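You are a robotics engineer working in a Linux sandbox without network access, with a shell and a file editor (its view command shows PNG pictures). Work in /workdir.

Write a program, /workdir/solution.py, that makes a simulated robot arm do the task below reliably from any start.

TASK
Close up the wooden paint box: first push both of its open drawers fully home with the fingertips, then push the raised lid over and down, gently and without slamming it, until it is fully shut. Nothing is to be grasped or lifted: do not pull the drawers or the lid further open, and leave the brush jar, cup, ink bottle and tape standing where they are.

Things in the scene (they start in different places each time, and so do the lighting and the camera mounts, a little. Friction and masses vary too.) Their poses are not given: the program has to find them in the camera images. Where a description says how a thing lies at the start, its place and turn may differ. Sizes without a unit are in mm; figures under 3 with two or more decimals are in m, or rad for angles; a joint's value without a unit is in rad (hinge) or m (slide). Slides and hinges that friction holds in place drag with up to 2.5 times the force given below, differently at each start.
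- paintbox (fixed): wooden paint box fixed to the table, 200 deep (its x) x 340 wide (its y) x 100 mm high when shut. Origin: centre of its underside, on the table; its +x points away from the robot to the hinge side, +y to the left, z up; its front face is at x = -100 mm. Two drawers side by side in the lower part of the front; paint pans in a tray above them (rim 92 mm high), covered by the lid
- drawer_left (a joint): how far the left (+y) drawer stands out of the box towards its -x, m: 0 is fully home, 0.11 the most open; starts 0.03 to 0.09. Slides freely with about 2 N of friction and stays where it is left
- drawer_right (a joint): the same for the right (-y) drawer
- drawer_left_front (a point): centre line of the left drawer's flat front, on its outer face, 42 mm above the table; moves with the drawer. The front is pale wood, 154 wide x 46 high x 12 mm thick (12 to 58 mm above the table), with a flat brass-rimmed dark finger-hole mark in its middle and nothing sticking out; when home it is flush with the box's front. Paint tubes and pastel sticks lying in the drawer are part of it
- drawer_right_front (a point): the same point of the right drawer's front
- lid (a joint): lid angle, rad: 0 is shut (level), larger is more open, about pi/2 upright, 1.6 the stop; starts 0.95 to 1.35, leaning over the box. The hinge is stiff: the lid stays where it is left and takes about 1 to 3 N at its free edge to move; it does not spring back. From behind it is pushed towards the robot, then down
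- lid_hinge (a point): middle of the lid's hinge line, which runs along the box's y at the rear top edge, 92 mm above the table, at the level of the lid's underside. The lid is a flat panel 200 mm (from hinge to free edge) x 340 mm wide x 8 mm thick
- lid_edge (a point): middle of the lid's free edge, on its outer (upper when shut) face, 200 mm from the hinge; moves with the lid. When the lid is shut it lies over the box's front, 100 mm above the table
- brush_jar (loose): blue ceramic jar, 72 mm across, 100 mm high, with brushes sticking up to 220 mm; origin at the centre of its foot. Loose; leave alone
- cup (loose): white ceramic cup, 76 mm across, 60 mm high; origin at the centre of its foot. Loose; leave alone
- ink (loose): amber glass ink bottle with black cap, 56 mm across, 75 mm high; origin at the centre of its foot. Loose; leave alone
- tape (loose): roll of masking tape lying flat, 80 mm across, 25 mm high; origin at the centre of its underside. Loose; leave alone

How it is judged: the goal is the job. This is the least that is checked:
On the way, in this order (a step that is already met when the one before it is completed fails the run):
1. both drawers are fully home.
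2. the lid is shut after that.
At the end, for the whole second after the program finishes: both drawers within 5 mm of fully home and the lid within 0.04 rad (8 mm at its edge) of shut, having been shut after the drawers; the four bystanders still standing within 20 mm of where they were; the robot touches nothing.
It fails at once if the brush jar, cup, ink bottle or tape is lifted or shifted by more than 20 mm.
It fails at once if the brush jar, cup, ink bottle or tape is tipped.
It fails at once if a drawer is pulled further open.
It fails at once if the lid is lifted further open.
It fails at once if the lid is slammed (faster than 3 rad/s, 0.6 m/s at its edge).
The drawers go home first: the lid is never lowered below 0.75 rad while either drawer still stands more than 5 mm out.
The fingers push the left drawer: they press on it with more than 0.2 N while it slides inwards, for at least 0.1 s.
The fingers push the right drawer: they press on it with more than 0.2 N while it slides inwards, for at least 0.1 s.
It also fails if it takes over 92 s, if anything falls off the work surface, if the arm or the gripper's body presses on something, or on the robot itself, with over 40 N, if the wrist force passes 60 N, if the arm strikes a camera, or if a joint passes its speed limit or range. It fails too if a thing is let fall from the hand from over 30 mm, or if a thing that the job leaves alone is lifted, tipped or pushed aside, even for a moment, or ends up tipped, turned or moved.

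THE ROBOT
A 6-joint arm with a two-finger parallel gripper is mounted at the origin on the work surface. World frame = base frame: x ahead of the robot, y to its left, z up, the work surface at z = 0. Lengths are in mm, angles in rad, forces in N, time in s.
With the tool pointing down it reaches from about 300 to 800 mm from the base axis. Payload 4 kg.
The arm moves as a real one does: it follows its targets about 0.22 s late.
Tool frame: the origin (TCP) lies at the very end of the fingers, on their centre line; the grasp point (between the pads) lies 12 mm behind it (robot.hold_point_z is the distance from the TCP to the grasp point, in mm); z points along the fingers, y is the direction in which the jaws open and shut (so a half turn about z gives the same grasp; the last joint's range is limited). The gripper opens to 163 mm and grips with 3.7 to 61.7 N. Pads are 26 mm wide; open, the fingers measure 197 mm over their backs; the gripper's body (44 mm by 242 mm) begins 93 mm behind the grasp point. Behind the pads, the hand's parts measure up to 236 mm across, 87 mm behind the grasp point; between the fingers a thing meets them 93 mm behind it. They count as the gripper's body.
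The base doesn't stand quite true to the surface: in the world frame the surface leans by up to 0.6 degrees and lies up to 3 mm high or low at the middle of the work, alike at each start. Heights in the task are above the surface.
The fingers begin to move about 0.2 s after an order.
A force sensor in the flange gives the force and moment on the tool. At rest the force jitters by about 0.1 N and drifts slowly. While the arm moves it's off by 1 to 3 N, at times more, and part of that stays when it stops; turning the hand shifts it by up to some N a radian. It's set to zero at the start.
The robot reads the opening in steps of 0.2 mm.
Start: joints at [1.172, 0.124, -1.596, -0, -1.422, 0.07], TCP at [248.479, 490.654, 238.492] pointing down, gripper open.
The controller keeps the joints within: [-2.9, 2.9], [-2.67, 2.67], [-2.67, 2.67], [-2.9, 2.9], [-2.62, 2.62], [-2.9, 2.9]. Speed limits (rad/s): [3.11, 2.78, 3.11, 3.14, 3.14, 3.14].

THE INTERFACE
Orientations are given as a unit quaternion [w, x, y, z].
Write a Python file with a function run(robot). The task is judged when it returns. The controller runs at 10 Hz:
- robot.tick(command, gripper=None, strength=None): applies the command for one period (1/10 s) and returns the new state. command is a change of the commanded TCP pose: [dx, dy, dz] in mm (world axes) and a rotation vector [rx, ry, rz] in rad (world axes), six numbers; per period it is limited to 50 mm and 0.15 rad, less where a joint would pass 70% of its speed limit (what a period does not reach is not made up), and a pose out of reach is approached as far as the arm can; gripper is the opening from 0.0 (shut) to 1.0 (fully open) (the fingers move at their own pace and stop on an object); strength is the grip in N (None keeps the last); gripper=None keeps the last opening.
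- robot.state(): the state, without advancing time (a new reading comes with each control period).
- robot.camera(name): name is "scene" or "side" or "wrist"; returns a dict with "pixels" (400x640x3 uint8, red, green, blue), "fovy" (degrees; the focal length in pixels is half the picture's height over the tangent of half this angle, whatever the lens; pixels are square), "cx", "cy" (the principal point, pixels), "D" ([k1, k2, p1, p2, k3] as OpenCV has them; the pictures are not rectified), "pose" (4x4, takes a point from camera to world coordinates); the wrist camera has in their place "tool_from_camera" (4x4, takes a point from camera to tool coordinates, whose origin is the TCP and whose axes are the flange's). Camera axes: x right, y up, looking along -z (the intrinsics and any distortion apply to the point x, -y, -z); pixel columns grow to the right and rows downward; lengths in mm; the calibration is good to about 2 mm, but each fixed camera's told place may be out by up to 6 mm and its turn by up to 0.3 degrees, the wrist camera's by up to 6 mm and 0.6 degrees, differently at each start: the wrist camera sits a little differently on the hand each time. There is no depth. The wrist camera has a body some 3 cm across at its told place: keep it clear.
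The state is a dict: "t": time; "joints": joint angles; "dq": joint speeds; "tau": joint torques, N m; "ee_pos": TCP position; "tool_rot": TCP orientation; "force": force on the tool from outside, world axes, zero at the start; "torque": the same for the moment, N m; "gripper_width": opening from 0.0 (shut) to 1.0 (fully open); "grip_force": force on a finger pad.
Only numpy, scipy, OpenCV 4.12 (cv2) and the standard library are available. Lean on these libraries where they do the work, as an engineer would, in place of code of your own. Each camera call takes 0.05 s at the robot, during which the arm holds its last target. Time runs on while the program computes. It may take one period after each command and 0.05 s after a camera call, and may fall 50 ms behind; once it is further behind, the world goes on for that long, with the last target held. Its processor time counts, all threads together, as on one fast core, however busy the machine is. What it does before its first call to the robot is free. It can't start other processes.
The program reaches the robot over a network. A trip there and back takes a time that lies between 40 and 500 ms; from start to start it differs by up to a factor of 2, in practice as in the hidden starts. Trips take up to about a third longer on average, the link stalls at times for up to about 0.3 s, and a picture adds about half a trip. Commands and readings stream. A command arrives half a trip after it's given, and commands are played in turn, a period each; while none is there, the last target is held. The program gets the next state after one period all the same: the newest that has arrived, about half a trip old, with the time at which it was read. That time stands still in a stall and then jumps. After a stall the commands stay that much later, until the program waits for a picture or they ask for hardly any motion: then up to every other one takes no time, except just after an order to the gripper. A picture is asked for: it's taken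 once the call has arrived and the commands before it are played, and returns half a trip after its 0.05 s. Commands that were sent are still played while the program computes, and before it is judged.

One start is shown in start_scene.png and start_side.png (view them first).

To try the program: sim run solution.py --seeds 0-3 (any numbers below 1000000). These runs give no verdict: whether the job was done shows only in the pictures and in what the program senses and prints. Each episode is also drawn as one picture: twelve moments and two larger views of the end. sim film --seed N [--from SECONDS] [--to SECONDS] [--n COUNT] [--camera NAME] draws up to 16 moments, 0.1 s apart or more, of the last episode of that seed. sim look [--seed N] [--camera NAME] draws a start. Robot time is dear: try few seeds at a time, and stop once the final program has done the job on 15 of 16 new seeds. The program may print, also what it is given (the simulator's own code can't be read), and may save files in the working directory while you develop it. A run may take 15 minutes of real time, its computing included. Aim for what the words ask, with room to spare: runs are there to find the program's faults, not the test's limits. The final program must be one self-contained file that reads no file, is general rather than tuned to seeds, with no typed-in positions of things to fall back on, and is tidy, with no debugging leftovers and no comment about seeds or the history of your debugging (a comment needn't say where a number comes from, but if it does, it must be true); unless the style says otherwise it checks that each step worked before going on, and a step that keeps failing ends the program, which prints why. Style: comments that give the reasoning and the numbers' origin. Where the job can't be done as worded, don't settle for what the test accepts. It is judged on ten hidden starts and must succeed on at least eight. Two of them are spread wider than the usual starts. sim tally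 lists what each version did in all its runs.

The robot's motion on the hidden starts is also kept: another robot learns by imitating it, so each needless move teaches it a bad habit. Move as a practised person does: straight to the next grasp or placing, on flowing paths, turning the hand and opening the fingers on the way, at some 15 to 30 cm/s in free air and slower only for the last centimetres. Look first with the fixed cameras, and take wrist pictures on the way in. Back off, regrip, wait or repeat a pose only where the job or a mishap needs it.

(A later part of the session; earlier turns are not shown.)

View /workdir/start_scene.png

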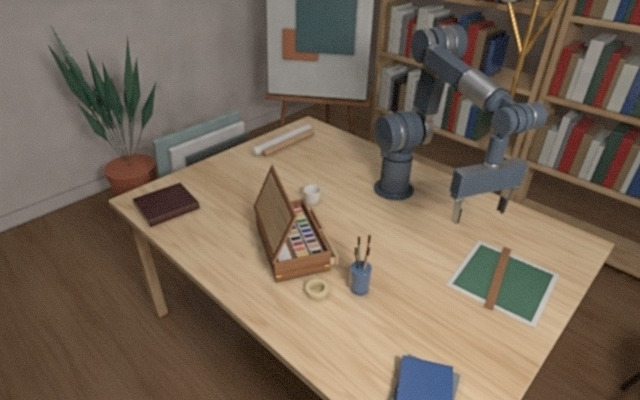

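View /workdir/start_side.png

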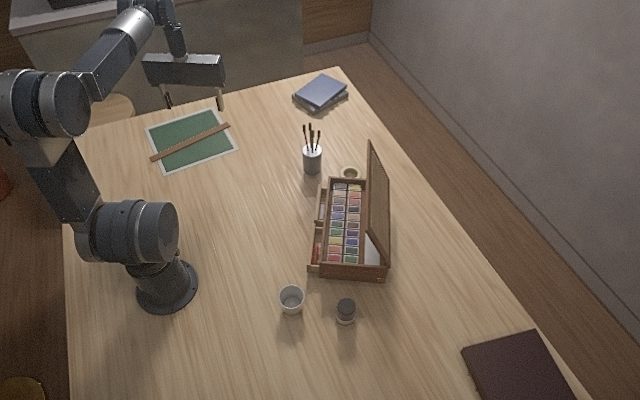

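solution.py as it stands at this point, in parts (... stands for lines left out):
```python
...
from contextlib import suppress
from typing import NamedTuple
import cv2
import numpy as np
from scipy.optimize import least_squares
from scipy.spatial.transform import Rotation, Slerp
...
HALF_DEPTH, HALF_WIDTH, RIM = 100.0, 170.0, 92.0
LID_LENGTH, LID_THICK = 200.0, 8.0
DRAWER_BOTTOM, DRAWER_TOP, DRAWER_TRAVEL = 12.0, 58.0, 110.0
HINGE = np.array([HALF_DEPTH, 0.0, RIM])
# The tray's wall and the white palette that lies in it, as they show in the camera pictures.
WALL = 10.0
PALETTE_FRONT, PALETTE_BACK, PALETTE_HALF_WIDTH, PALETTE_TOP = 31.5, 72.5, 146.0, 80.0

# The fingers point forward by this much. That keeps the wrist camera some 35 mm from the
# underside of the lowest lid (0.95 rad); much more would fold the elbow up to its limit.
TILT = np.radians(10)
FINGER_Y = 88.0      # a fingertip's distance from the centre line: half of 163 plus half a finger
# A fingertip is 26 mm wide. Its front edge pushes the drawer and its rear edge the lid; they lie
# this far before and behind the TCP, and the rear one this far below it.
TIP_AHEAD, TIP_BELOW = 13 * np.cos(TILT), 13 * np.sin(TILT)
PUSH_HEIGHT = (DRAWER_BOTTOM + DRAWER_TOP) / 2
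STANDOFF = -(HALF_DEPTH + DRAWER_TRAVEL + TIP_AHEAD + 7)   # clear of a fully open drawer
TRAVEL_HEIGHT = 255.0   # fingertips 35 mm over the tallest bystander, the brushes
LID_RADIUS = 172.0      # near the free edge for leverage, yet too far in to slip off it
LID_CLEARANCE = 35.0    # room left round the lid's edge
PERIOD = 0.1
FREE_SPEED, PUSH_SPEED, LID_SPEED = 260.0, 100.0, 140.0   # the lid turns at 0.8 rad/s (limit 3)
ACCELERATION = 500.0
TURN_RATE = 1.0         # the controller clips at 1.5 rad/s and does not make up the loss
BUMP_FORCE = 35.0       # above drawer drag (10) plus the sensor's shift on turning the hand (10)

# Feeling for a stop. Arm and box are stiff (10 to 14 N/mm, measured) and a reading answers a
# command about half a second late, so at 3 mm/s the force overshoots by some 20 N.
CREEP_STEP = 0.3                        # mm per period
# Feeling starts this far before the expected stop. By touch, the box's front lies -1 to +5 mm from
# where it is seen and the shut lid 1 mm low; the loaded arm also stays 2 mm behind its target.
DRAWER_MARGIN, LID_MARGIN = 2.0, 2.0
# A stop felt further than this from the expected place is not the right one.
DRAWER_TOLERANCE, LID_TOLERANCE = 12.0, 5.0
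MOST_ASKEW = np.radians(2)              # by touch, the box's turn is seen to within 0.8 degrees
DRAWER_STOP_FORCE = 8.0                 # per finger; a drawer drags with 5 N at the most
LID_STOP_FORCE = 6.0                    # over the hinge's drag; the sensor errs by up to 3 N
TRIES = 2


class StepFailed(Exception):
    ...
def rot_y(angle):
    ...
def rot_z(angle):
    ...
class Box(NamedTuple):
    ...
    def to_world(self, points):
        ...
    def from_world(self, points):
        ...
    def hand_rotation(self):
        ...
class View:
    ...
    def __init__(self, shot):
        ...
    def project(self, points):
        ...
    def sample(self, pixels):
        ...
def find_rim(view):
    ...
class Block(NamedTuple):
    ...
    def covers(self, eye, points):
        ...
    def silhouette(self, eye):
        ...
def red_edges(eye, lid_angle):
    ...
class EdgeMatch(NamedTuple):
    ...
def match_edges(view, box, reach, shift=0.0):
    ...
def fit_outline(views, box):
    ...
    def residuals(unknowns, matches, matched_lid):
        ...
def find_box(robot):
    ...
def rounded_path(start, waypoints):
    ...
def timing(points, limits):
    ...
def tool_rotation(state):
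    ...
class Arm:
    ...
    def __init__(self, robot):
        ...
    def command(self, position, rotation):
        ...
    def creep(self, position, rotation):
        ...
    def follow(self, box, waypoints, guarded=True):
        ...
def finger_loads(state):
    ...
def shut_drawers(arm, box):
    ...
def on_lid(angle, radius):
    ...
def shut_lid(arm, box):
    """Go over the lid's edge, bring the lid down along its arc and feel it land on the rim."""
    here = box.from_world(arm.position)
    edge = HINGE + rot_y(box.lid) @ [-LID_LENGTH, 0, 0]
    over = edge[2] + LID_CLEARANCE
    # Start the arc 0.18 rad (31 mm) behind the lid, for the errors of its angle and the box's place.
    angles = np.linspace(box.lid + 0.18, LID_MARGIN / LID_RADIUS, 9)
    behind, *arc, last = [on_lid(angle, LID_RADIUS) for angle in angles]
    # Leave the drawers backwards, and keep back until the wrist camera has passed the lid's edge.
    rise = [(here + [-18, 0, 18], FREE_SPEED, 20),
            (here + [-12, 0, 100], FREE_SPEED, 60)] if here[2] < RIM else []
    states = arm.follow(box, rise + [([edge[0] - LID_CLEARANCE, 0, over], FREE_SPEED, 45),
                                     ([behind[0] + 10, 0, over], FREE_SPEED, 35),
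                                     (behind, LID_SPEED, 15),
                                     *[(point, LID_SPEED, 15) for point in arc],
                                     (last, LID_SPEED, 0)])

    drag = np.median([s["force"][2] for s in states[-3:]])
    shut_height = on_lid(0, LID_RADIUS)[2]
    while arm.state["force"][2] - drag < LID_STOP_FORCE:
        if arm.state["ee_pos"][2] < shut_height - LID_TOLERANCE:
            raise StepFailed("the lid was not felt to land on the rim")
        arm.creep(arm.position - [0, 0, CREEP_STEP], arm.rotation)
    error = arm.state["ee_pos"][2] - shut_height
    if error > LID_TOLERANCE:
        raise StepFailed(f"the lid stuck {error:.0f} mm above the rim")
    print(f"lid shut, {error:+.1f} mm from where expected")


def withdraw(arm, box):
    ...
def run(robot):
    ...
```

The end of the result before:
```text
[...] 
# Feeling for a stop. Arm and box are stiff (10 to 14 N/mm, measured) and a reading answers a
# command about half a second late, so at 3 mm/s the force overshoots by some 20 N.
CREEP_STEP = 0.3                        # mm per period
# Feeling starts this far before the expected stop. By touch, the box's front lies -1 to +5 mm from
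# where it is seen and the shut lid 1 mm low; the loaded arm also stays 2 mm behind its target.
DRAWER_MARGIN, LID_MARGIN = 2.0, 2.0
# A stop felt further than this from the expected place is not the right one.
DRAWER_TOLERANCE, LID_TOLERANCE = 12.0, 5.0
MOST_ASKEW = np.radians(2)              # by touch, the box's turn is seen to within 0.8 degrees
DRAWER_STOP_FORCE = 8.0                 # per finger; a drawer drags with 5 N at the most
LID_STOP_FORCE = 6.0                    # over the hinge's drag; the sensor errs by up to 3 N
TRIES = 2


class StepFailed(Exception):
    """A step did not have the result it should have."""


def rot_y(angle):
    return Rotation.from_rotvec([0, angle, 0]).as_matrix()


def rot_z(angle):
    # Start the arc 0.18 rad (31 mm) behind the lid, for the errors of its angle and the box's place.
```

```bash
cd /workdir; python3 - <<'E'
s=open('solution.py').read()
def r(a,b):
    global s
    assert a in s,a
    s=s.replace(a,b)
r("some 35 mm from the","some 40 mm from the")
r("lies -1 to +5 mm from\n# where it is seen and the shut lid 1 mm low; the loaded arm also stays 2 mm behind its target.","lies 2 mm (give\n# or take 2.5) beyond where it is seen and the shut lid 1 mm low; the loaded arm also stays some\n# 2 mm behind its target.")
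r("DRAWER_TOLERANCE, LID_TOLERANCE = 12.0, 5.0","DRAWER_TOLERANCE, LID_TOLERANCE = 14.0, 5.0")
r("# Start the arc 0.18 rad (31 mm) behind the lid, for the errors of its angle and the box's place.","# Start the arc 0.18 rad (31 mm) behind the lid, to allow for the errors of the fit.")
open('solution.py','w').write(s)
E
cat > endv.py <<'E'
import pickle,glob
from solution import *
ims=[]
for f in sorted(glob.glob('runs/*')):
    B,log,shots,end=pickle.load(open(f,'rb'));b=Box(*B[0]);row=[]
    for s in (shots[0],end[1],end[0]):
        c=View(s).project(b.to_world([[-30,0,70]]))[0].astype(int)-[100,75]
        row.append(cv2.resize(s['pixels'][c[1]:c[1]+150,c[0]:c[0]+200,::-1],None,fx=3,fy=3,interpolation=cv2.INTER_CUBIC))
    ims.append(np.hstack(row))
cv2.imwrite('z.png',np.vstack(ims))
E
python3 endv.py; sim tally
```

View /workdir/z.png

```text
version 1, grab.py: 14 runs, on seeds 0-13; peak wrist force 0 N, highest fall 0 mm, largest shift of a thing to be left alone 0 mm
version 2, exp.py: 1 runs, on seeds 0; peak wrist force 55 N, highest fall 0 mm, largest shift of a thing to be left alone 0 mm
version 3, dev.py: 3 runs, on seeds 20-22; peak wrist force 31 N, highest fall 0 mm, largest shift of a thing to be left alone 0 mm
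version 4, dev.py: 8 runs, on seeds 23-30; peak wrist force 27 N, highest fall 0 mm, largest shift of a thing to be left alone 0 mm
version 5, dev.py: 6 runs, on seeds 23,28-29,31-33; peak wrist force 30 N, highest fall 0 mm, largest shift of a thing to be left alone 0 mm
version 6, dev.py: 4 runs, on seeds 23,31,34-35; peak wrist force 26 N, highest fall 0 mm, largest shift of a thing to be left alone 0 mm
The program as it stands hasn't run.
```

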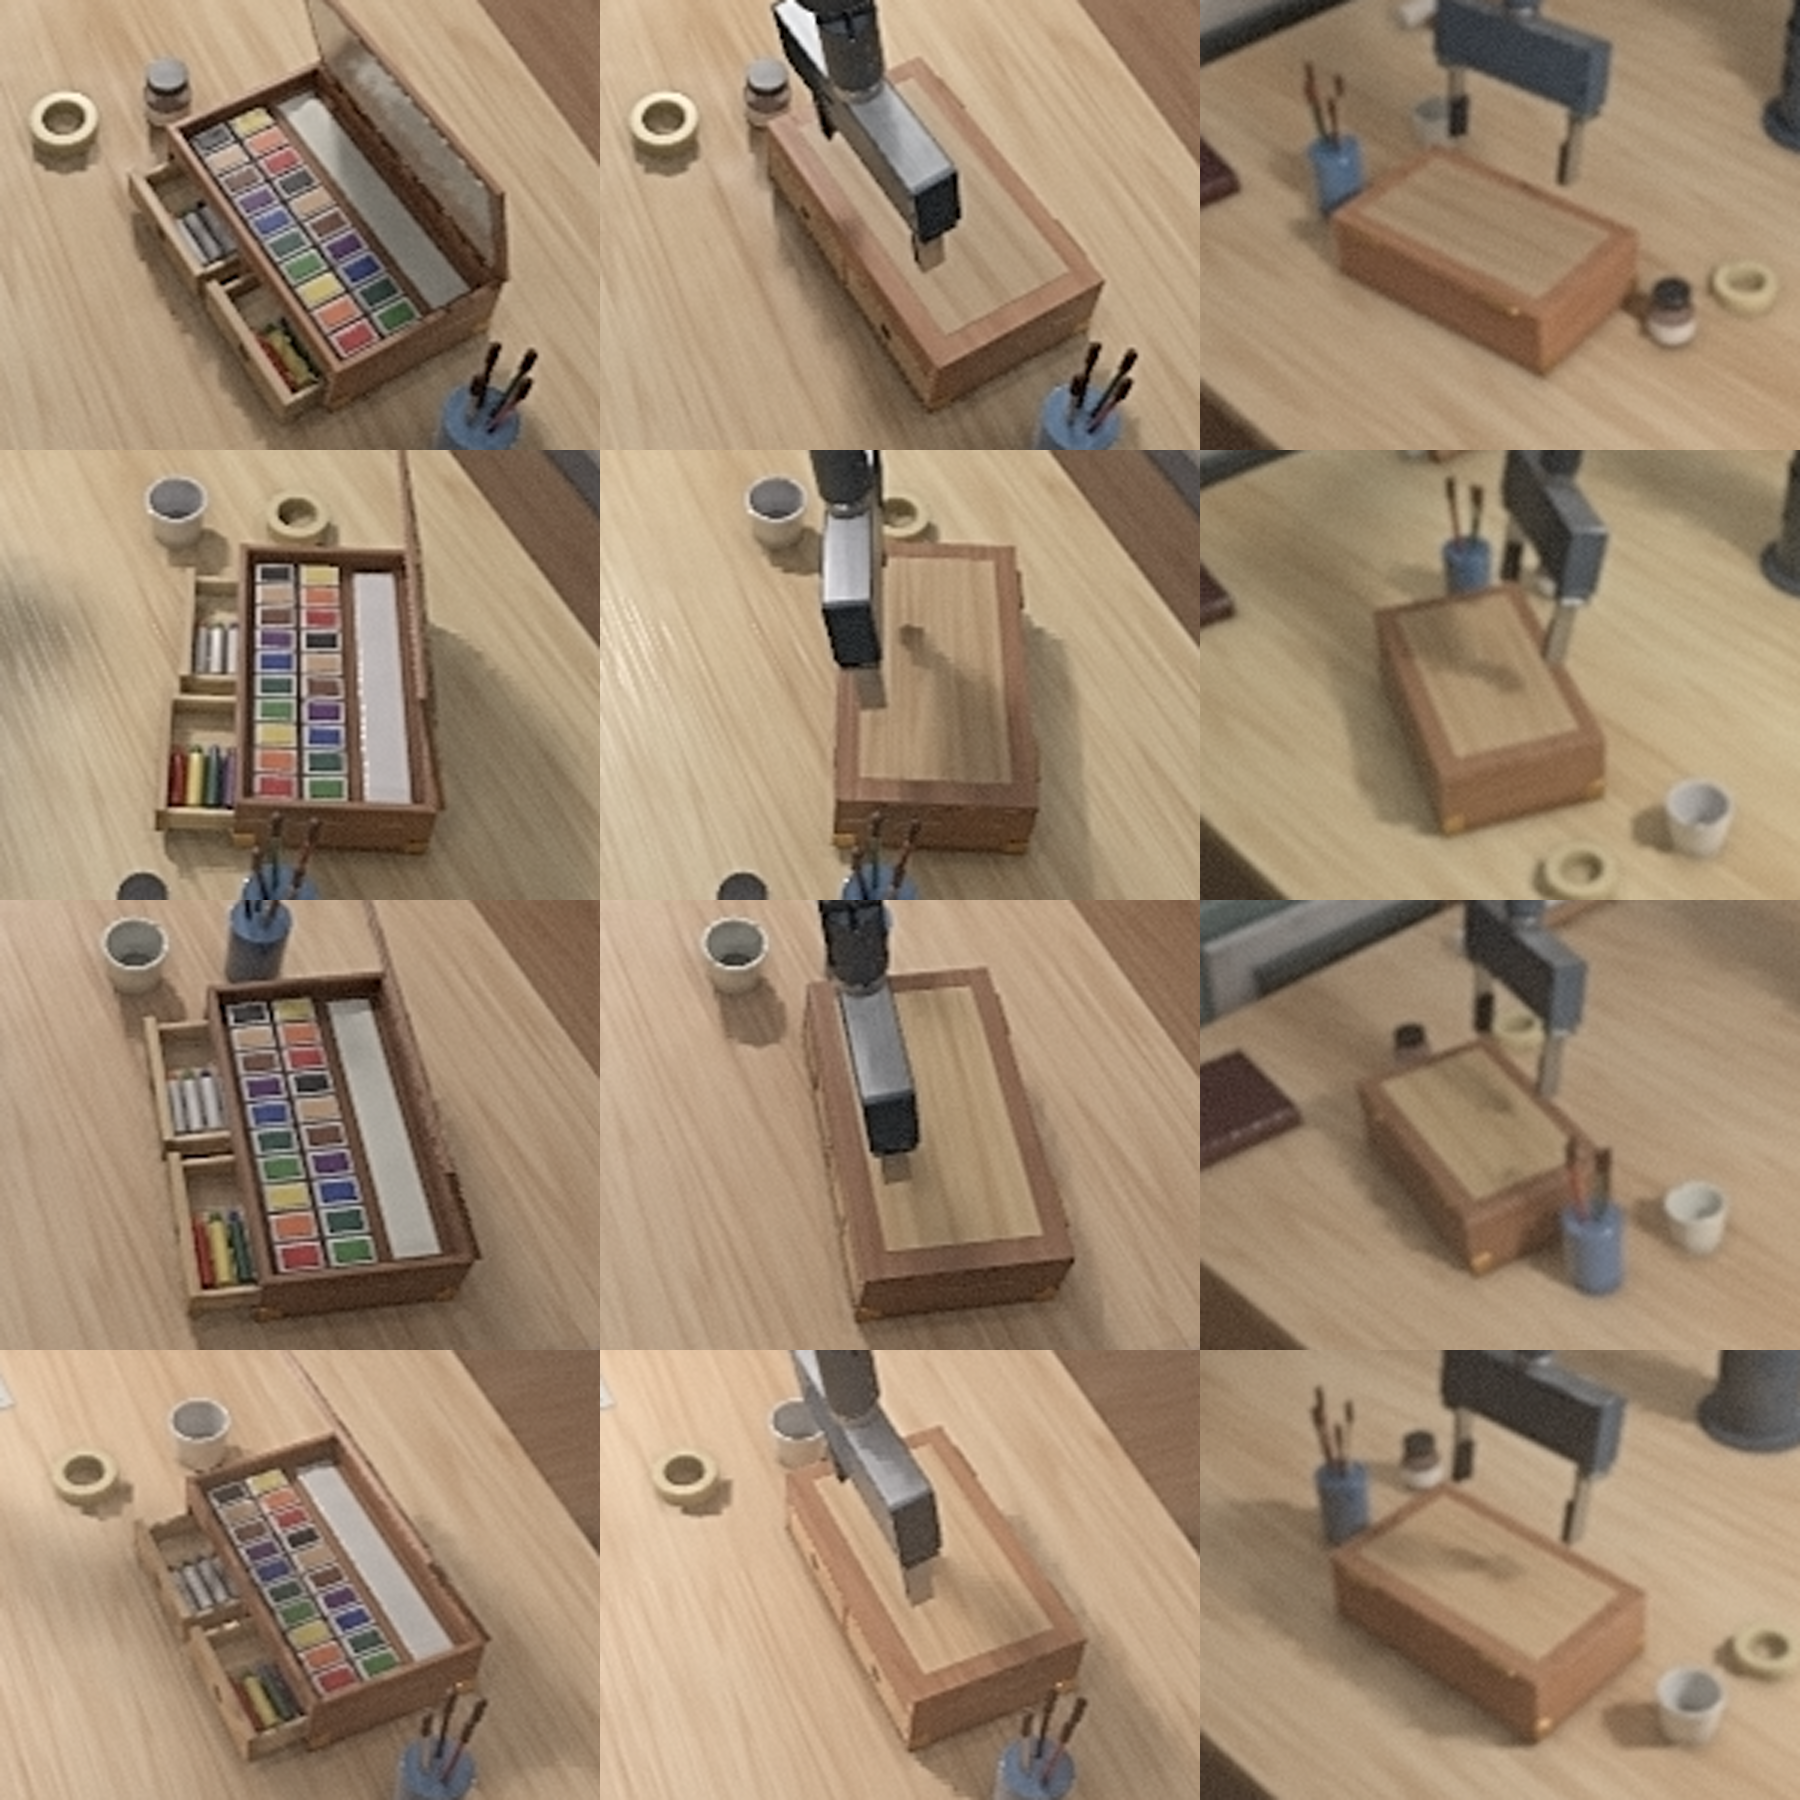

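```bash
cd /workdir; sed -n '185,420p' solution.py; python3 -m pyflakes solution.py 2>&1 | head; awk 'length>100' solution.py
```

```text
    for a, b, out, neighbours, on_lid in edges:
        length = np.linalg.norm(b - a)
        along = (b - a) / length
        points = a + np.arange(6, length - 5, 12)[:, None] * along      # about 4 pixels apart
        covered = np.any([block.covers(eye, points + 5 * out) for block in neighbours], axis=0)
        found += [(point, along, out, on_lid) for point in points[~covered]]
    return [np.array(column) for column in zip(*found)]


class EdgeMatch(NamedTuple):
    points: np.ndarray      # model points in the box frame
    on_lid: np.ndarray
    pixels: np.ndarray      # where each was found
    normals: np.ndarray     # across its edge in the picture, away from the wood
    weights: np.ndarray     # 0 for no edge, 1 for a clear one


def match_edges(view, box, reach, shift=0.0):
    """Look across each model edge, reach pixels either way, for the steepest drop in redness."""
    points, along, out, on_lid = red_edges(box.from_world(view.eye), box.lid)
    pixels, ahead, aside = view.project(box.to_world([points, points + along, points + out]))
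    normals = (ahead - pixels)[:, ::-1] * [1, -1]
    normals /= np.linalg.norm(normals, axis=1, keepdims=True)
    normals *= np.sign(((aside - pixels) * normals).sum(axis=1, keepdims=True))
    pixels = pixels + shift
    steps = np.arange(-reach - 1, reach + 1.25, 0.5)
    profile = view.sample(pixels[:, None] + steps[:, None] * normals[:, None])
    drop, steps = profile[:, :-4] - profile[:, 4:], steps[2:-2]         # over 2 pixels
    peak = drop.max(axis=1)
    # The centroid of the peak's top gives the place to a fraction of a pixel.
    near = abs(steps - steps[drop.argmax(axis=1), None]) <= 1.5
    mass = np.clip(drop - 0.6 * peak[:, None], 0, None) * near
    offset = mass @ steps / (mass.sum(axis=1) + 1e-9)
    weights = np.where(peak > 0.02, np.minimum(peak / 0.08, 1), 0)      # 0.02 is the wood's grain
    return EdgeMatch(points, on_lid, pixels + offset[:, None] * normals, normals, weights)


def fit_outline(views, box):
    """Refine the pose and lid angle; return them and how clearly the outline shows, 0 to 1.

    Each camera gets three unknowns of its own, in pixels: a shift of its picture, for the error
    of its calibration, and an edge offset, because blur makes the dark box look smaller.
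    """
    def residuals(unknowns, matches, matched_lid):
        trial, cameras = Box(*unknowns[:4]), unknowns[4:].reshape(-1, 3)
        swing = rot_y(trial.lid - matched_lid)
        errors = []
        for view, m, camera in zip(views, matches, cameras):
            points = np.where(m.on_lid[:, None], (m.points - HINGE) @ swing.T + HINGE, m.points)
            miss = view.project(trial.to_world(points)) + camera[:2] - m.pixels
            errors.append(m.weights * ((miss * m.normals).sum(axis=1) - camera[2]))
        errors = np.concatenate(errors)
        # Stray edges count less. Priors keep the shifts to about a pixel and the offsets to two.
        softened = errors / (1 + (errors / 0.7) ** 2) ** 0.25
        return np.r_[softened, (cameras * [1.5, 1.5, 0.5]).ravel()]

    unknowns = np.r_[box, np.zeros(3 * len(views))]
    scale = np.r_[3, 3, 0.01, 0.02, np.ones(3 * len(views))]            # about a pixel each
    for reach in (5, 4, 3, 2):
        box, cameras = Box(*unknowns[:4]), unknowns[4:].reshape(-1, 3)
        matches = [match_edges(view, box, reach, c[:2]) for view, c in zip(views, cameras)]
        unknowns = least_squares(residuals, unknowns, x_scale=scale, max_nfev=6,
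                                 args=(matches, box.lid)).x
    # The raised part of the lid is also judged by itself, or the body could hide a wrong angle.
    raised = np.concatenate([m.weights[m.points[:, 2] > RIM + 40] for m in matches])
    parts = [raised] + [m.weights for m in matches]
    return Box(*unknowns[:4]), np.mean([part.sum() / (len(part) + 1) for part in parts])


def find_box(robot):
    """Find the box, with its lid raised, in the fixed cameras."""
    for _ in range(TRIES):
        views = [View(robot.camera(name)) for name in ("side", "scene")]
        rough = find_rim(views[0])      # only the side camera looks into the tray
        # The fit finds the lid from 0.1 rad away or more, so these guesses cover 0.85 to 1.45.
        fits = [fit_outline(views, rough._replace(lid=lid)) for lid in (0.95, 1.15, 1.35)]
        box, clarity = max(fits, key=lambda fit: fit[1])
        if clarity > 0.6:               # good fits reach 0.75 or more
            print(f"box at ({box.x:.0f}, {box.y:.0f}), turned {box.yaw:.2f}, lid at {box.lid:.2f}")
            return box
    raise StepFailed(f"the box was not found: its outline matched to only {clarity:.0%}")


# ---------------------------------------------------------------------------------- moving

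def rounded_path(start, waypoints):
    """Closely spaced points and their speed limits, along (point, speed, rounding) waypoints.

    The speed holds on the way to the point. The corner at the point is cut by a parabola that
    leaves the straight legs the rounding's length from it, or less where a leg is short.
    """
    corners = np.array([start] + [point for point, _, _ in waypoints], float)
    points, speeds = [corners[:1]], [[waypoints[0][1]]]
    for k, (_, speed, rounding) in enumerate(waypoints, 1):
        here, back = corners[k], points[-1][-1] - corners[k]
        ahead = corners[k + 1] - here if k < len(waypoints) else np.zeros(3)
        # The leg ahead is shared with the next corner.
        entry = here + back * min(1, rounding / (np.linalg.norm(back) + 1e-9))
        leave = here + ahead * min(0.85, rounding / (np.linalg.norm(ahead) + 1e-9))
        u = np.linspace(0, 1, 41)[1:, None]
        points += [here + back + u * (entry - here - back),
                   (1 - u) ** 2 * entry + 2 * u * (1 - u) * here + u ** 2 * leave]
        speeds.append(np.full(2 * len(u), speed))
    points, speeds = np.vstack(points), np.concatenate(speeds)
    distinct = np.r_[True, np.linalg.norm(np.diff(points, axis=0), axis=1) > 1e-6]
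    return points[distinct], speeds[distinct]


def timing(points, limits):
    """The time at each point: from rest to rest, within the speed limits and ACCELERATION."""
    legs = np.diff(points, axis=0)
    lengths = np.linalg.norm(legs, axis=1)
    bends = np.linalg.norm(np.diff(legs / lengths[:, None], axis=0), axis=1)
    curvature = 2 * bends / (lengths[1:] + lengths[:-1]) + 1e-9
    speeds = np.minimum(limits, np.r_[0, np.sqrt(ACCELERATION / curvature), 0])
    for k, length in enumerate(lengths):
        speeds[k + 1] = min(speeds[k + 1], np.sqrt(speeds[k] ** 2 + 2 * ACCELERATION * length))
    for k, length in reversed(list(enumerate(lengths))):
        speeds[k] = min(speeds[k], np.sqrt(speeds[k + 1] ** 2 + 2 * ACCELERATION * length))
    return np.r_[0, np.cumsum(2 * lengths / (speeds[1:] + speeds[:-1]))]


def tool_rotation(state):
    return Rotation.from_quat(np.roll(state["tool_rot"], -1))


class Arm:
    """Keeps track of the commanded pose, since the controller takes only changes of it."""

    def __init__(self, robot):
        self.robot = robot
        self.state = robot.state()
        self.position, self.rotation = np.array(self.state["ee_pos"]), tool_rotation(self.state)

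    def command(self, position, rotation):
        turn = (rotation * self.rotation.inv()).as_rotvec()
        self.state = self.robot.tick(np.r_[position - self.position, turn])
        self.position, self.rotation = position, rotation
        return self.state

    def creep(self, position, rotation):
        """Take a small step; in a stall of the link, wait instead of pushing on blindly."""
        before = self.state["t"]
        self.command(position, rotation)
        while self.state["t"] == before:
            self.command(position, rotation)

    def follow(self, box, waypoints, guarded=True):
        """Flow through waypoints in the box frame, facing the box; return the states read."""
        points, limits = rounded_path(box.from_world(self.position), waypoints)
        points = box.to_world(points)
        distance = np.r_[0, np.cumsum(np.linalg.norm(np.diff(points, axis=0), axis=1))]
        # The hand turns on the way and is done after two thirds of it, well before any contact.
        turn = Slerp([0, 1], Rotation.concatenate([self.rotation, box.hand_rotation()]))
        angle = (box.hand_rotation() * self.rotation.inv()).magnitude()
        turned = np.sin(np.pi / 2 * np.minimum(1.5 * distance / distance[-1], 1)) ** 2
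        limits = np.minimum(limits, TURN_RATE / (angle * abs(np.gradient(turned, distance)) + 1e-9))
        times = timing(points, limits)

        states = []
        for t in np.linspace(0, times[-1], int(np.ceil(times[-1] / PERIOD)) + 1)[1:]:
            position = np.array([np.interp(t, times, axis) for axis in points.T])
            states.append(self.command(position, turn(min(np.interp(t, times, turned), 1))))
            # The first second's readings may still show the push before this move.
            if guarded and t > 1 and np.linalg.norm(self.state["force"]) > BUMP_FORCE:
                raise StepFailed("the hand ran into something")
        return states


def finger_loads(state):
    """The forces that hold back the left and the right fingertip, with the sensor's offset."""
    axes = tool_rotation(state).as_matrix()
    total = -state["force"] @ axes[:, 0]
    left_less_right = -1000 * state["torque"] @ axes[:, 2] / FINGER_Y
    return np.array([total + left_less_right, total - left_less_right]) / 2


# ---------------------------------------------------------------------------------- the job

def shut_drawers(arm, box):
    """Push both drawers in at once, a finger each, until each finger has felt its stop."""
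    home_x = -HALF_DEPTH - TIP_AHEAD
    # Stay over the brushes until the hand is nearly in line with the box.
    states = arm.follow(box, [([STANDOFF, 0, TRAVEL_HEIGHT], FREE_SPEED, 190),
                              ([STANDOFF, 0, PUSH_HEIGHT], FREE_SPEED, 32),
                              ([home_x - DRAWER_MARGIN, 0, PUSH_HEIGHT], PUSH_SPEED, 0)])
    # Turning the hand shifts the sensor, so its zero is taken on the last of the way down.
    in_air = [s for s in states if box.from_world(s["ee_pos"])[2] > DRAWER_TOP]
    zero = np.median([finger_loads(s) for s in in_air[-5:]], axis=0)

    # Creep square to the fingers, the way in which the wrist gives most. Each finger has a depth
    # of its own: if the hand is slightly askew, it pivots on the finger that is home first.
    origin, square = arm.position, arm.rotation
    forward = square.apply([1, 0, 0])
    depth, home = np.zeros(2), np.zeros(2, bool)
    while True:
        arrived = ~home & (finger_loads(arm.state) - zero > DRAWER_STOP_FORCE)
        home |= arrived
        error = box.from_world(arm.state["ee_pos"])[0] - home_x
        if home.all():
            break
        askew = (square.inv() * tool_rotation(arm.state)).as_rotvec()[2]
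        if error > DRAWER_TOLERANCE or abs(askew) > MOST_ASKEW:
            raise StepFailed(f"the drawers' stops were not both felt (left, right: {home})")
        depth[arrived] -= 2 * CREEP_STEP        # take back part of the overshoot
        depth[~home] += CREEP_STEP
        pivot = Rotation.from_rotvec([0, 0, (depth[0] - depth[1]) / (2 * FINGER_Y)])
        arm.creep(origin + depth.mean() * forward, square * pivot)
    if error < -DRAWER_TOLERANCE:
        raise StepFailed(f"the drawers stuck {-error:.0f} mm short of home")
    print(f"drawers home, {error:+.1f} mm from where expected")


def on_lid(angle, radius):
    """The TCP, in the box frame, when the fingertips touch the lid's outer face."""
    return HINGE + rot_y(angle) @ [-radius, 0, LID_THICK] + [TIP_AHEAD, 0, TIP_BELOW]


def shut_lid(arm, box):
    """Go over the lid's edge, bring the lid down along its arc and feel it land on the rim."""
    here = box.from_world(arm.position)
    edge = HINGE + rot_y(box.lid) @ [-LID_LENGTH, 0, 0]
    over = edge[2] + LID_CLEARANCE
    # Start the arc 0.18 rad (31 mm) behind the lid, to allow for the errors of the fit.
    angles = np.linspace(box.lid + 0.18, LID_MARGIN / LID_RADIUS, 9)
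    behind, *arc, last = [on_lid(angle, LID_RADIUS) for angle in angles]
    # Leave the drawers backwards, and keep back until the wrist camera has passed the lid's edge.
    rise = [(here + [-18, 0, 18], FREE_SPEED, 20),
            (here + [-12, 0, 100], FREE_SPEED, 60)] if here[2] < RIM else []
    states = arm.follow(box, rise + [([edge[0] - LID_CLEARANCE, 0, over], FREE_SPEED, 45),
                                     ([behind[0] + 10, 0, over], FREE_SPEED, 35),
                                     (behind, LID_SPEED, 15),
                                     *[(point, LID_SPEED, 15) for point in arc],
                                     (last, LID_SPEED, 0)])

    drag = np.median([s["force"][2] for s in states[-3:]])
```

```bash
cd /workdir; python3 - <<'E'
s=open('solution.py').read()
def r(a,b):
    global s
    assert a in s,a
    s=s.replace(a,b)
r('''        arrived = ~home & (finger_loads(arm.state) - zero > DRAWER_STOP_FORCE)
        home |= arrived
        error = box.from_world(arm.state["ee_pos"])[0] - home_x
        if home.all():
            break
''','''        loads = finger_loads(arm.state) - zero
        error = box.from_world(arm.state["ee_pos"])[0] - home_x
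        # The first readings are from further out, where meeting a drawer must not pass for a stop.
        near = error > -DRAWER_TOLERANCE
        arrived = near & ~home & (loads > DRAWER_STOP_FORCE)
        home |= arrived
        if home.all():
            print(f"drawers home, {error:+.1f} mm from where expected")
            return
        if not near and loads.sum() > BUMP_FORCE:
            raise StepFailed(f"the drawers stuck {-error:.0f} mm short of home")
''')
r('''    if error < -DRAWER_TOLERANCE:
        raise StepFailed(f"the drawers stuck {-error:.0f} mm short of home")
    print(f"drawers home, {error:+.1f} mm from where expected")
''','')
r("def on_lid(angle, radius):","def tcp_on_lid(angle):")
r("[-radius, 0,","[-LID_RADIUS, 0,")
r("on_lid(angle, LID_RADIUS)","tcp_on_lid(angle)")
r("on_lid(0, LID_RADIUS)","tcp_on_lid(0)")
r("reach, shift=0.0)","reach, shift)")
open('solution.py','w').write(s)
E
awk 'length>100' solution.py; sim run solution.py --seeds 100-107 | grep -v "printed:"
```

```text
seed 100: ran (15.32 s, 0.5 s of it while the program computed)
  peaks (forces smoothed over 0.04 s; joint_speed as a share of its limit): {'wrist_N': 25.51, 'joint_speed': 0.25}
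    box at (587, 35), turned -0.59, lid at 1.29
    drawers home, -0.1 mm from where expected
    lid shut, -0.7 mm from where expected
seed 101: ran (16.78 s, 0.47 s of it while the program computed)
  peaks (forces smoothed over 0.04 s; joint_speed as a share of its limit): {'wrist_N': 19.51, 'joint_speed': 0.24}
    box at (646, -15), turned 0.39, lid at 1.29
    drawers home, +1.1 mm from where expected
    lid shut, -1.2 mm from where expected
seed 102: ran (17.43 s, 0.54 s of it while the program computed)
  peaks (forces smoothed over 0.04 s; joint_speed as a share of its limit): {'wrist_N': 24.86, 'joint_speed': 0.24}
    box at (622, 47), turned 0.28, lid at 1.26
    drawers home, +3.1 mm from where expected
    lid shut, -1.1 mm from where expected
seed 103: ran (16.81 s, 0.58 s of it while the program computed)
  peaks (forces smoothed over 0.04 s; joint_speed as a share of its limit): {'wrist_N': 19.35, 'joint_speed': 0.26}
    box at (564, -204), turned -0.40, lid at 1.04
    drawers home, +2.7 mm from where expected
    lid shut, -0.7 mm from where expected
seed 104: ran (18.52 s, 0.63 s of it while the program computed)
  peaks (forces smoothed over 0.04 s; joint_speed as a share of its limit): {'wrist_N': 21.16, 'joint_speed': 0.24}
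    box at (579, 46), turned -0.05, lid at 1.36
    drawers home, +5.3 mm from where expected
    lid shut, -0.9 mm from where expected
seed 105: ran (18.07 s, 0.53 s of it while the program computed)
  peaks (forces smoothed over 0.04 s; joint_speed as a share of its limit): {'wrist_N': 26.74, 'joint_speed': 0.21}
    box at (576, 42), turned -0.04, lid at 1.10
    drawers home, +3.2 mm from where expected
    lid shut, -1.0 mm from where expected
seed 106: ran (16.72 s, 0.53 s of it while the program computed)
  peaks (forces smoothed over 0.04 s; joint_speed as a share of its limit): {'wrist_N': 28.08, 'joint_speed': 0.22}
    box at (653, -76), turned -0.16, lid at 0.99
    drawers home, +1.0 mm from where expected
    lid shut, -1.3 mm from where expected
seed 107: ran (17.87 s, 0.62 s of it while the program computed)
  peaks (forces smoothed over 0.04 s; joint_speed as a share of its limit): {'wrist_N': 24.48, 'joint_speed': 0.26}
    box at (564, -140), turned -0.21, lid at 1.25
    drawers home, -0.1 mm from where expected
    lid shut, -0.8 mm from where expected
seed 100 drawn, picture: /workdir/pics/film_44_100.png
seed 101 drawn, picture: /workdir/pics/film_44_101.png
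seed 102 drawn, picture: /workdir/pics/film_44_102.png
seed 103 drawn, picture: /workdir/pics/film_44_103.png
seed 104 drawn, picture: /workdir/pics/film_44_104.png
seed 105 drawn, picture: /workdir/pics/film_44_105.png
seed 106 drawn, picture: /workdir/pics/film_44_106.png
seed 107 drawn, picture: /workdir/pics/film_44_107.png
8 run
```

```bash
cd /workdir; sim run solution.py --seeds 108-115 | grep -v -e "printed:" -e drawn; sim tally | tail -2; python3 - <<'E'
import cv2,glob,numpy as np
fs=[sorted(glob.glob(f'pics/film_*_{s}.png'))[-1] for s in range(100,116)]
ims=[cv2.resize(cv2.imread(f)[745:1085,800:1150],None,fx=1.35,fy=1.35,interpolation=cv2.INTER_CUBIC) for f in fs]
cv2.imwrite('z.png',np.vstack([np.hstack(ims[i:i+4]) for i in range(0,16,4)]))
E
sim film --seed 106 --from 3 --to 14 --n 16 --camera side
```

View /workdir/z.png

```text
seed 108: ran (16.87 s, 0.55 s of it while the program computed)
  peaks (forces smoothed over 0.04 s; joint_speed as a share of its limit): {'wrist_N': 20.07, 'joint_speed': 0.22}
    box at (616, 168), turned 0.45, lid at 1.12
    drawers home, +2.3 mm from where expected
    lid shut, -1.1 mm from where expected
seed 109: ran (16.87 s, 0.53 s of it while the program computed)
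  peaks (forces smoothed over 0.04 s; joint_speed as a share of its limit): {'wrist_N': 18.29, 'joint_speed': 0.19}
    box at (615, 20), turned -0.19, lid at 0.99
    drawers home, +2.9 mm from where expected
    lid shut, -1.1 mm from where expected
seed 110: ran (15.02 s, 0.57 s of it while the program computed)
  peaks (forces smoothed over 0.04 s; joint_speed as a share of its limit): {'wrist_N': 31.24, 'joint_speed': 0.23}
    box at (643, -37), turned -0.02, lid at 1.09
    drawers home, -4.1 mm from where expected
    lid shut, -1.3 mm from where expected
seed 111: ran (15.78 s, 0.58 s of it while the program computed)
  peaks (forces smoothed over 0.04 s; joint_speed as a share of its limit): {'wrist_N': 39.79, 'joint_speed': 0.27}
    box at (574, -197), turned -0.32, lid at 1.33
    drawers home, -5.9 mm from where expected
    lid shut, -0.9 mm from where expected
seed 112: stopped at 5.72 s: the force at the wrist passed 60 N (5.72 s, 0.61 s of it while the program computed)
  peaks (forces smoothed over 0.04 s; joint_speed as a share of its limit): {'wrist_N': 60.22, 'joint_speed': 0.22}
    box at (625, 65), turned -0.32, lid at 1.03
seed 113: ran (18.62 s, 0.35 s of it while the program computed)
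  peaks (forces smoothed over 0.04 s; joint_speed as a share of its limit): {'wrist_N': 22.91, 'joint_speed': 0.25}
    box at (617, -39), turned 0.13, lid at 1.04
    drawers home, +3.8 mm from where expected
    lid shut, -1.1 mm from where expected
seed 114: ran (16.18 s, 0.48 s of it while the program computed)
  peaks (forces smoothed over 0.04 s; joint_speed as a share of its limit): {'wrist_N': 20.66, 'joint_speed': 0.26}
    box at (628, -181), turned -0.03, lid at 1.04
    drawers home, +1.1 mm from where expected
    lid shut, -1.1 mm from where expected
seed 115: ran (15.82 s, 0.5 s of it while the program computed)
  peaks (forces smoothed over 0.04 s; joint_speed as a share of its limit): {'wrist_N': 29.9, 'joint_speed': 0.25}
    box at (628, 47), turned 0.02, lid at 1.31
    drawers home, -2.4 mm from where expected
    lid shut, -1.3 mm from where expected
8 run
version 6, dev.py: 4 runs, on seeds 23,31,34-35; peak wrist force 26 N, highest fall 0 mm, largest shift of a thing to be left alone 0 mm
version 7, solution.py as it stands: 16 runs, on seeds 100-115; peak wrist force 60 N, highest fall 0 mm, largest shift of a thing to be left alone 0 mm
picture: /workdir/pics/part_0_106.png
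```

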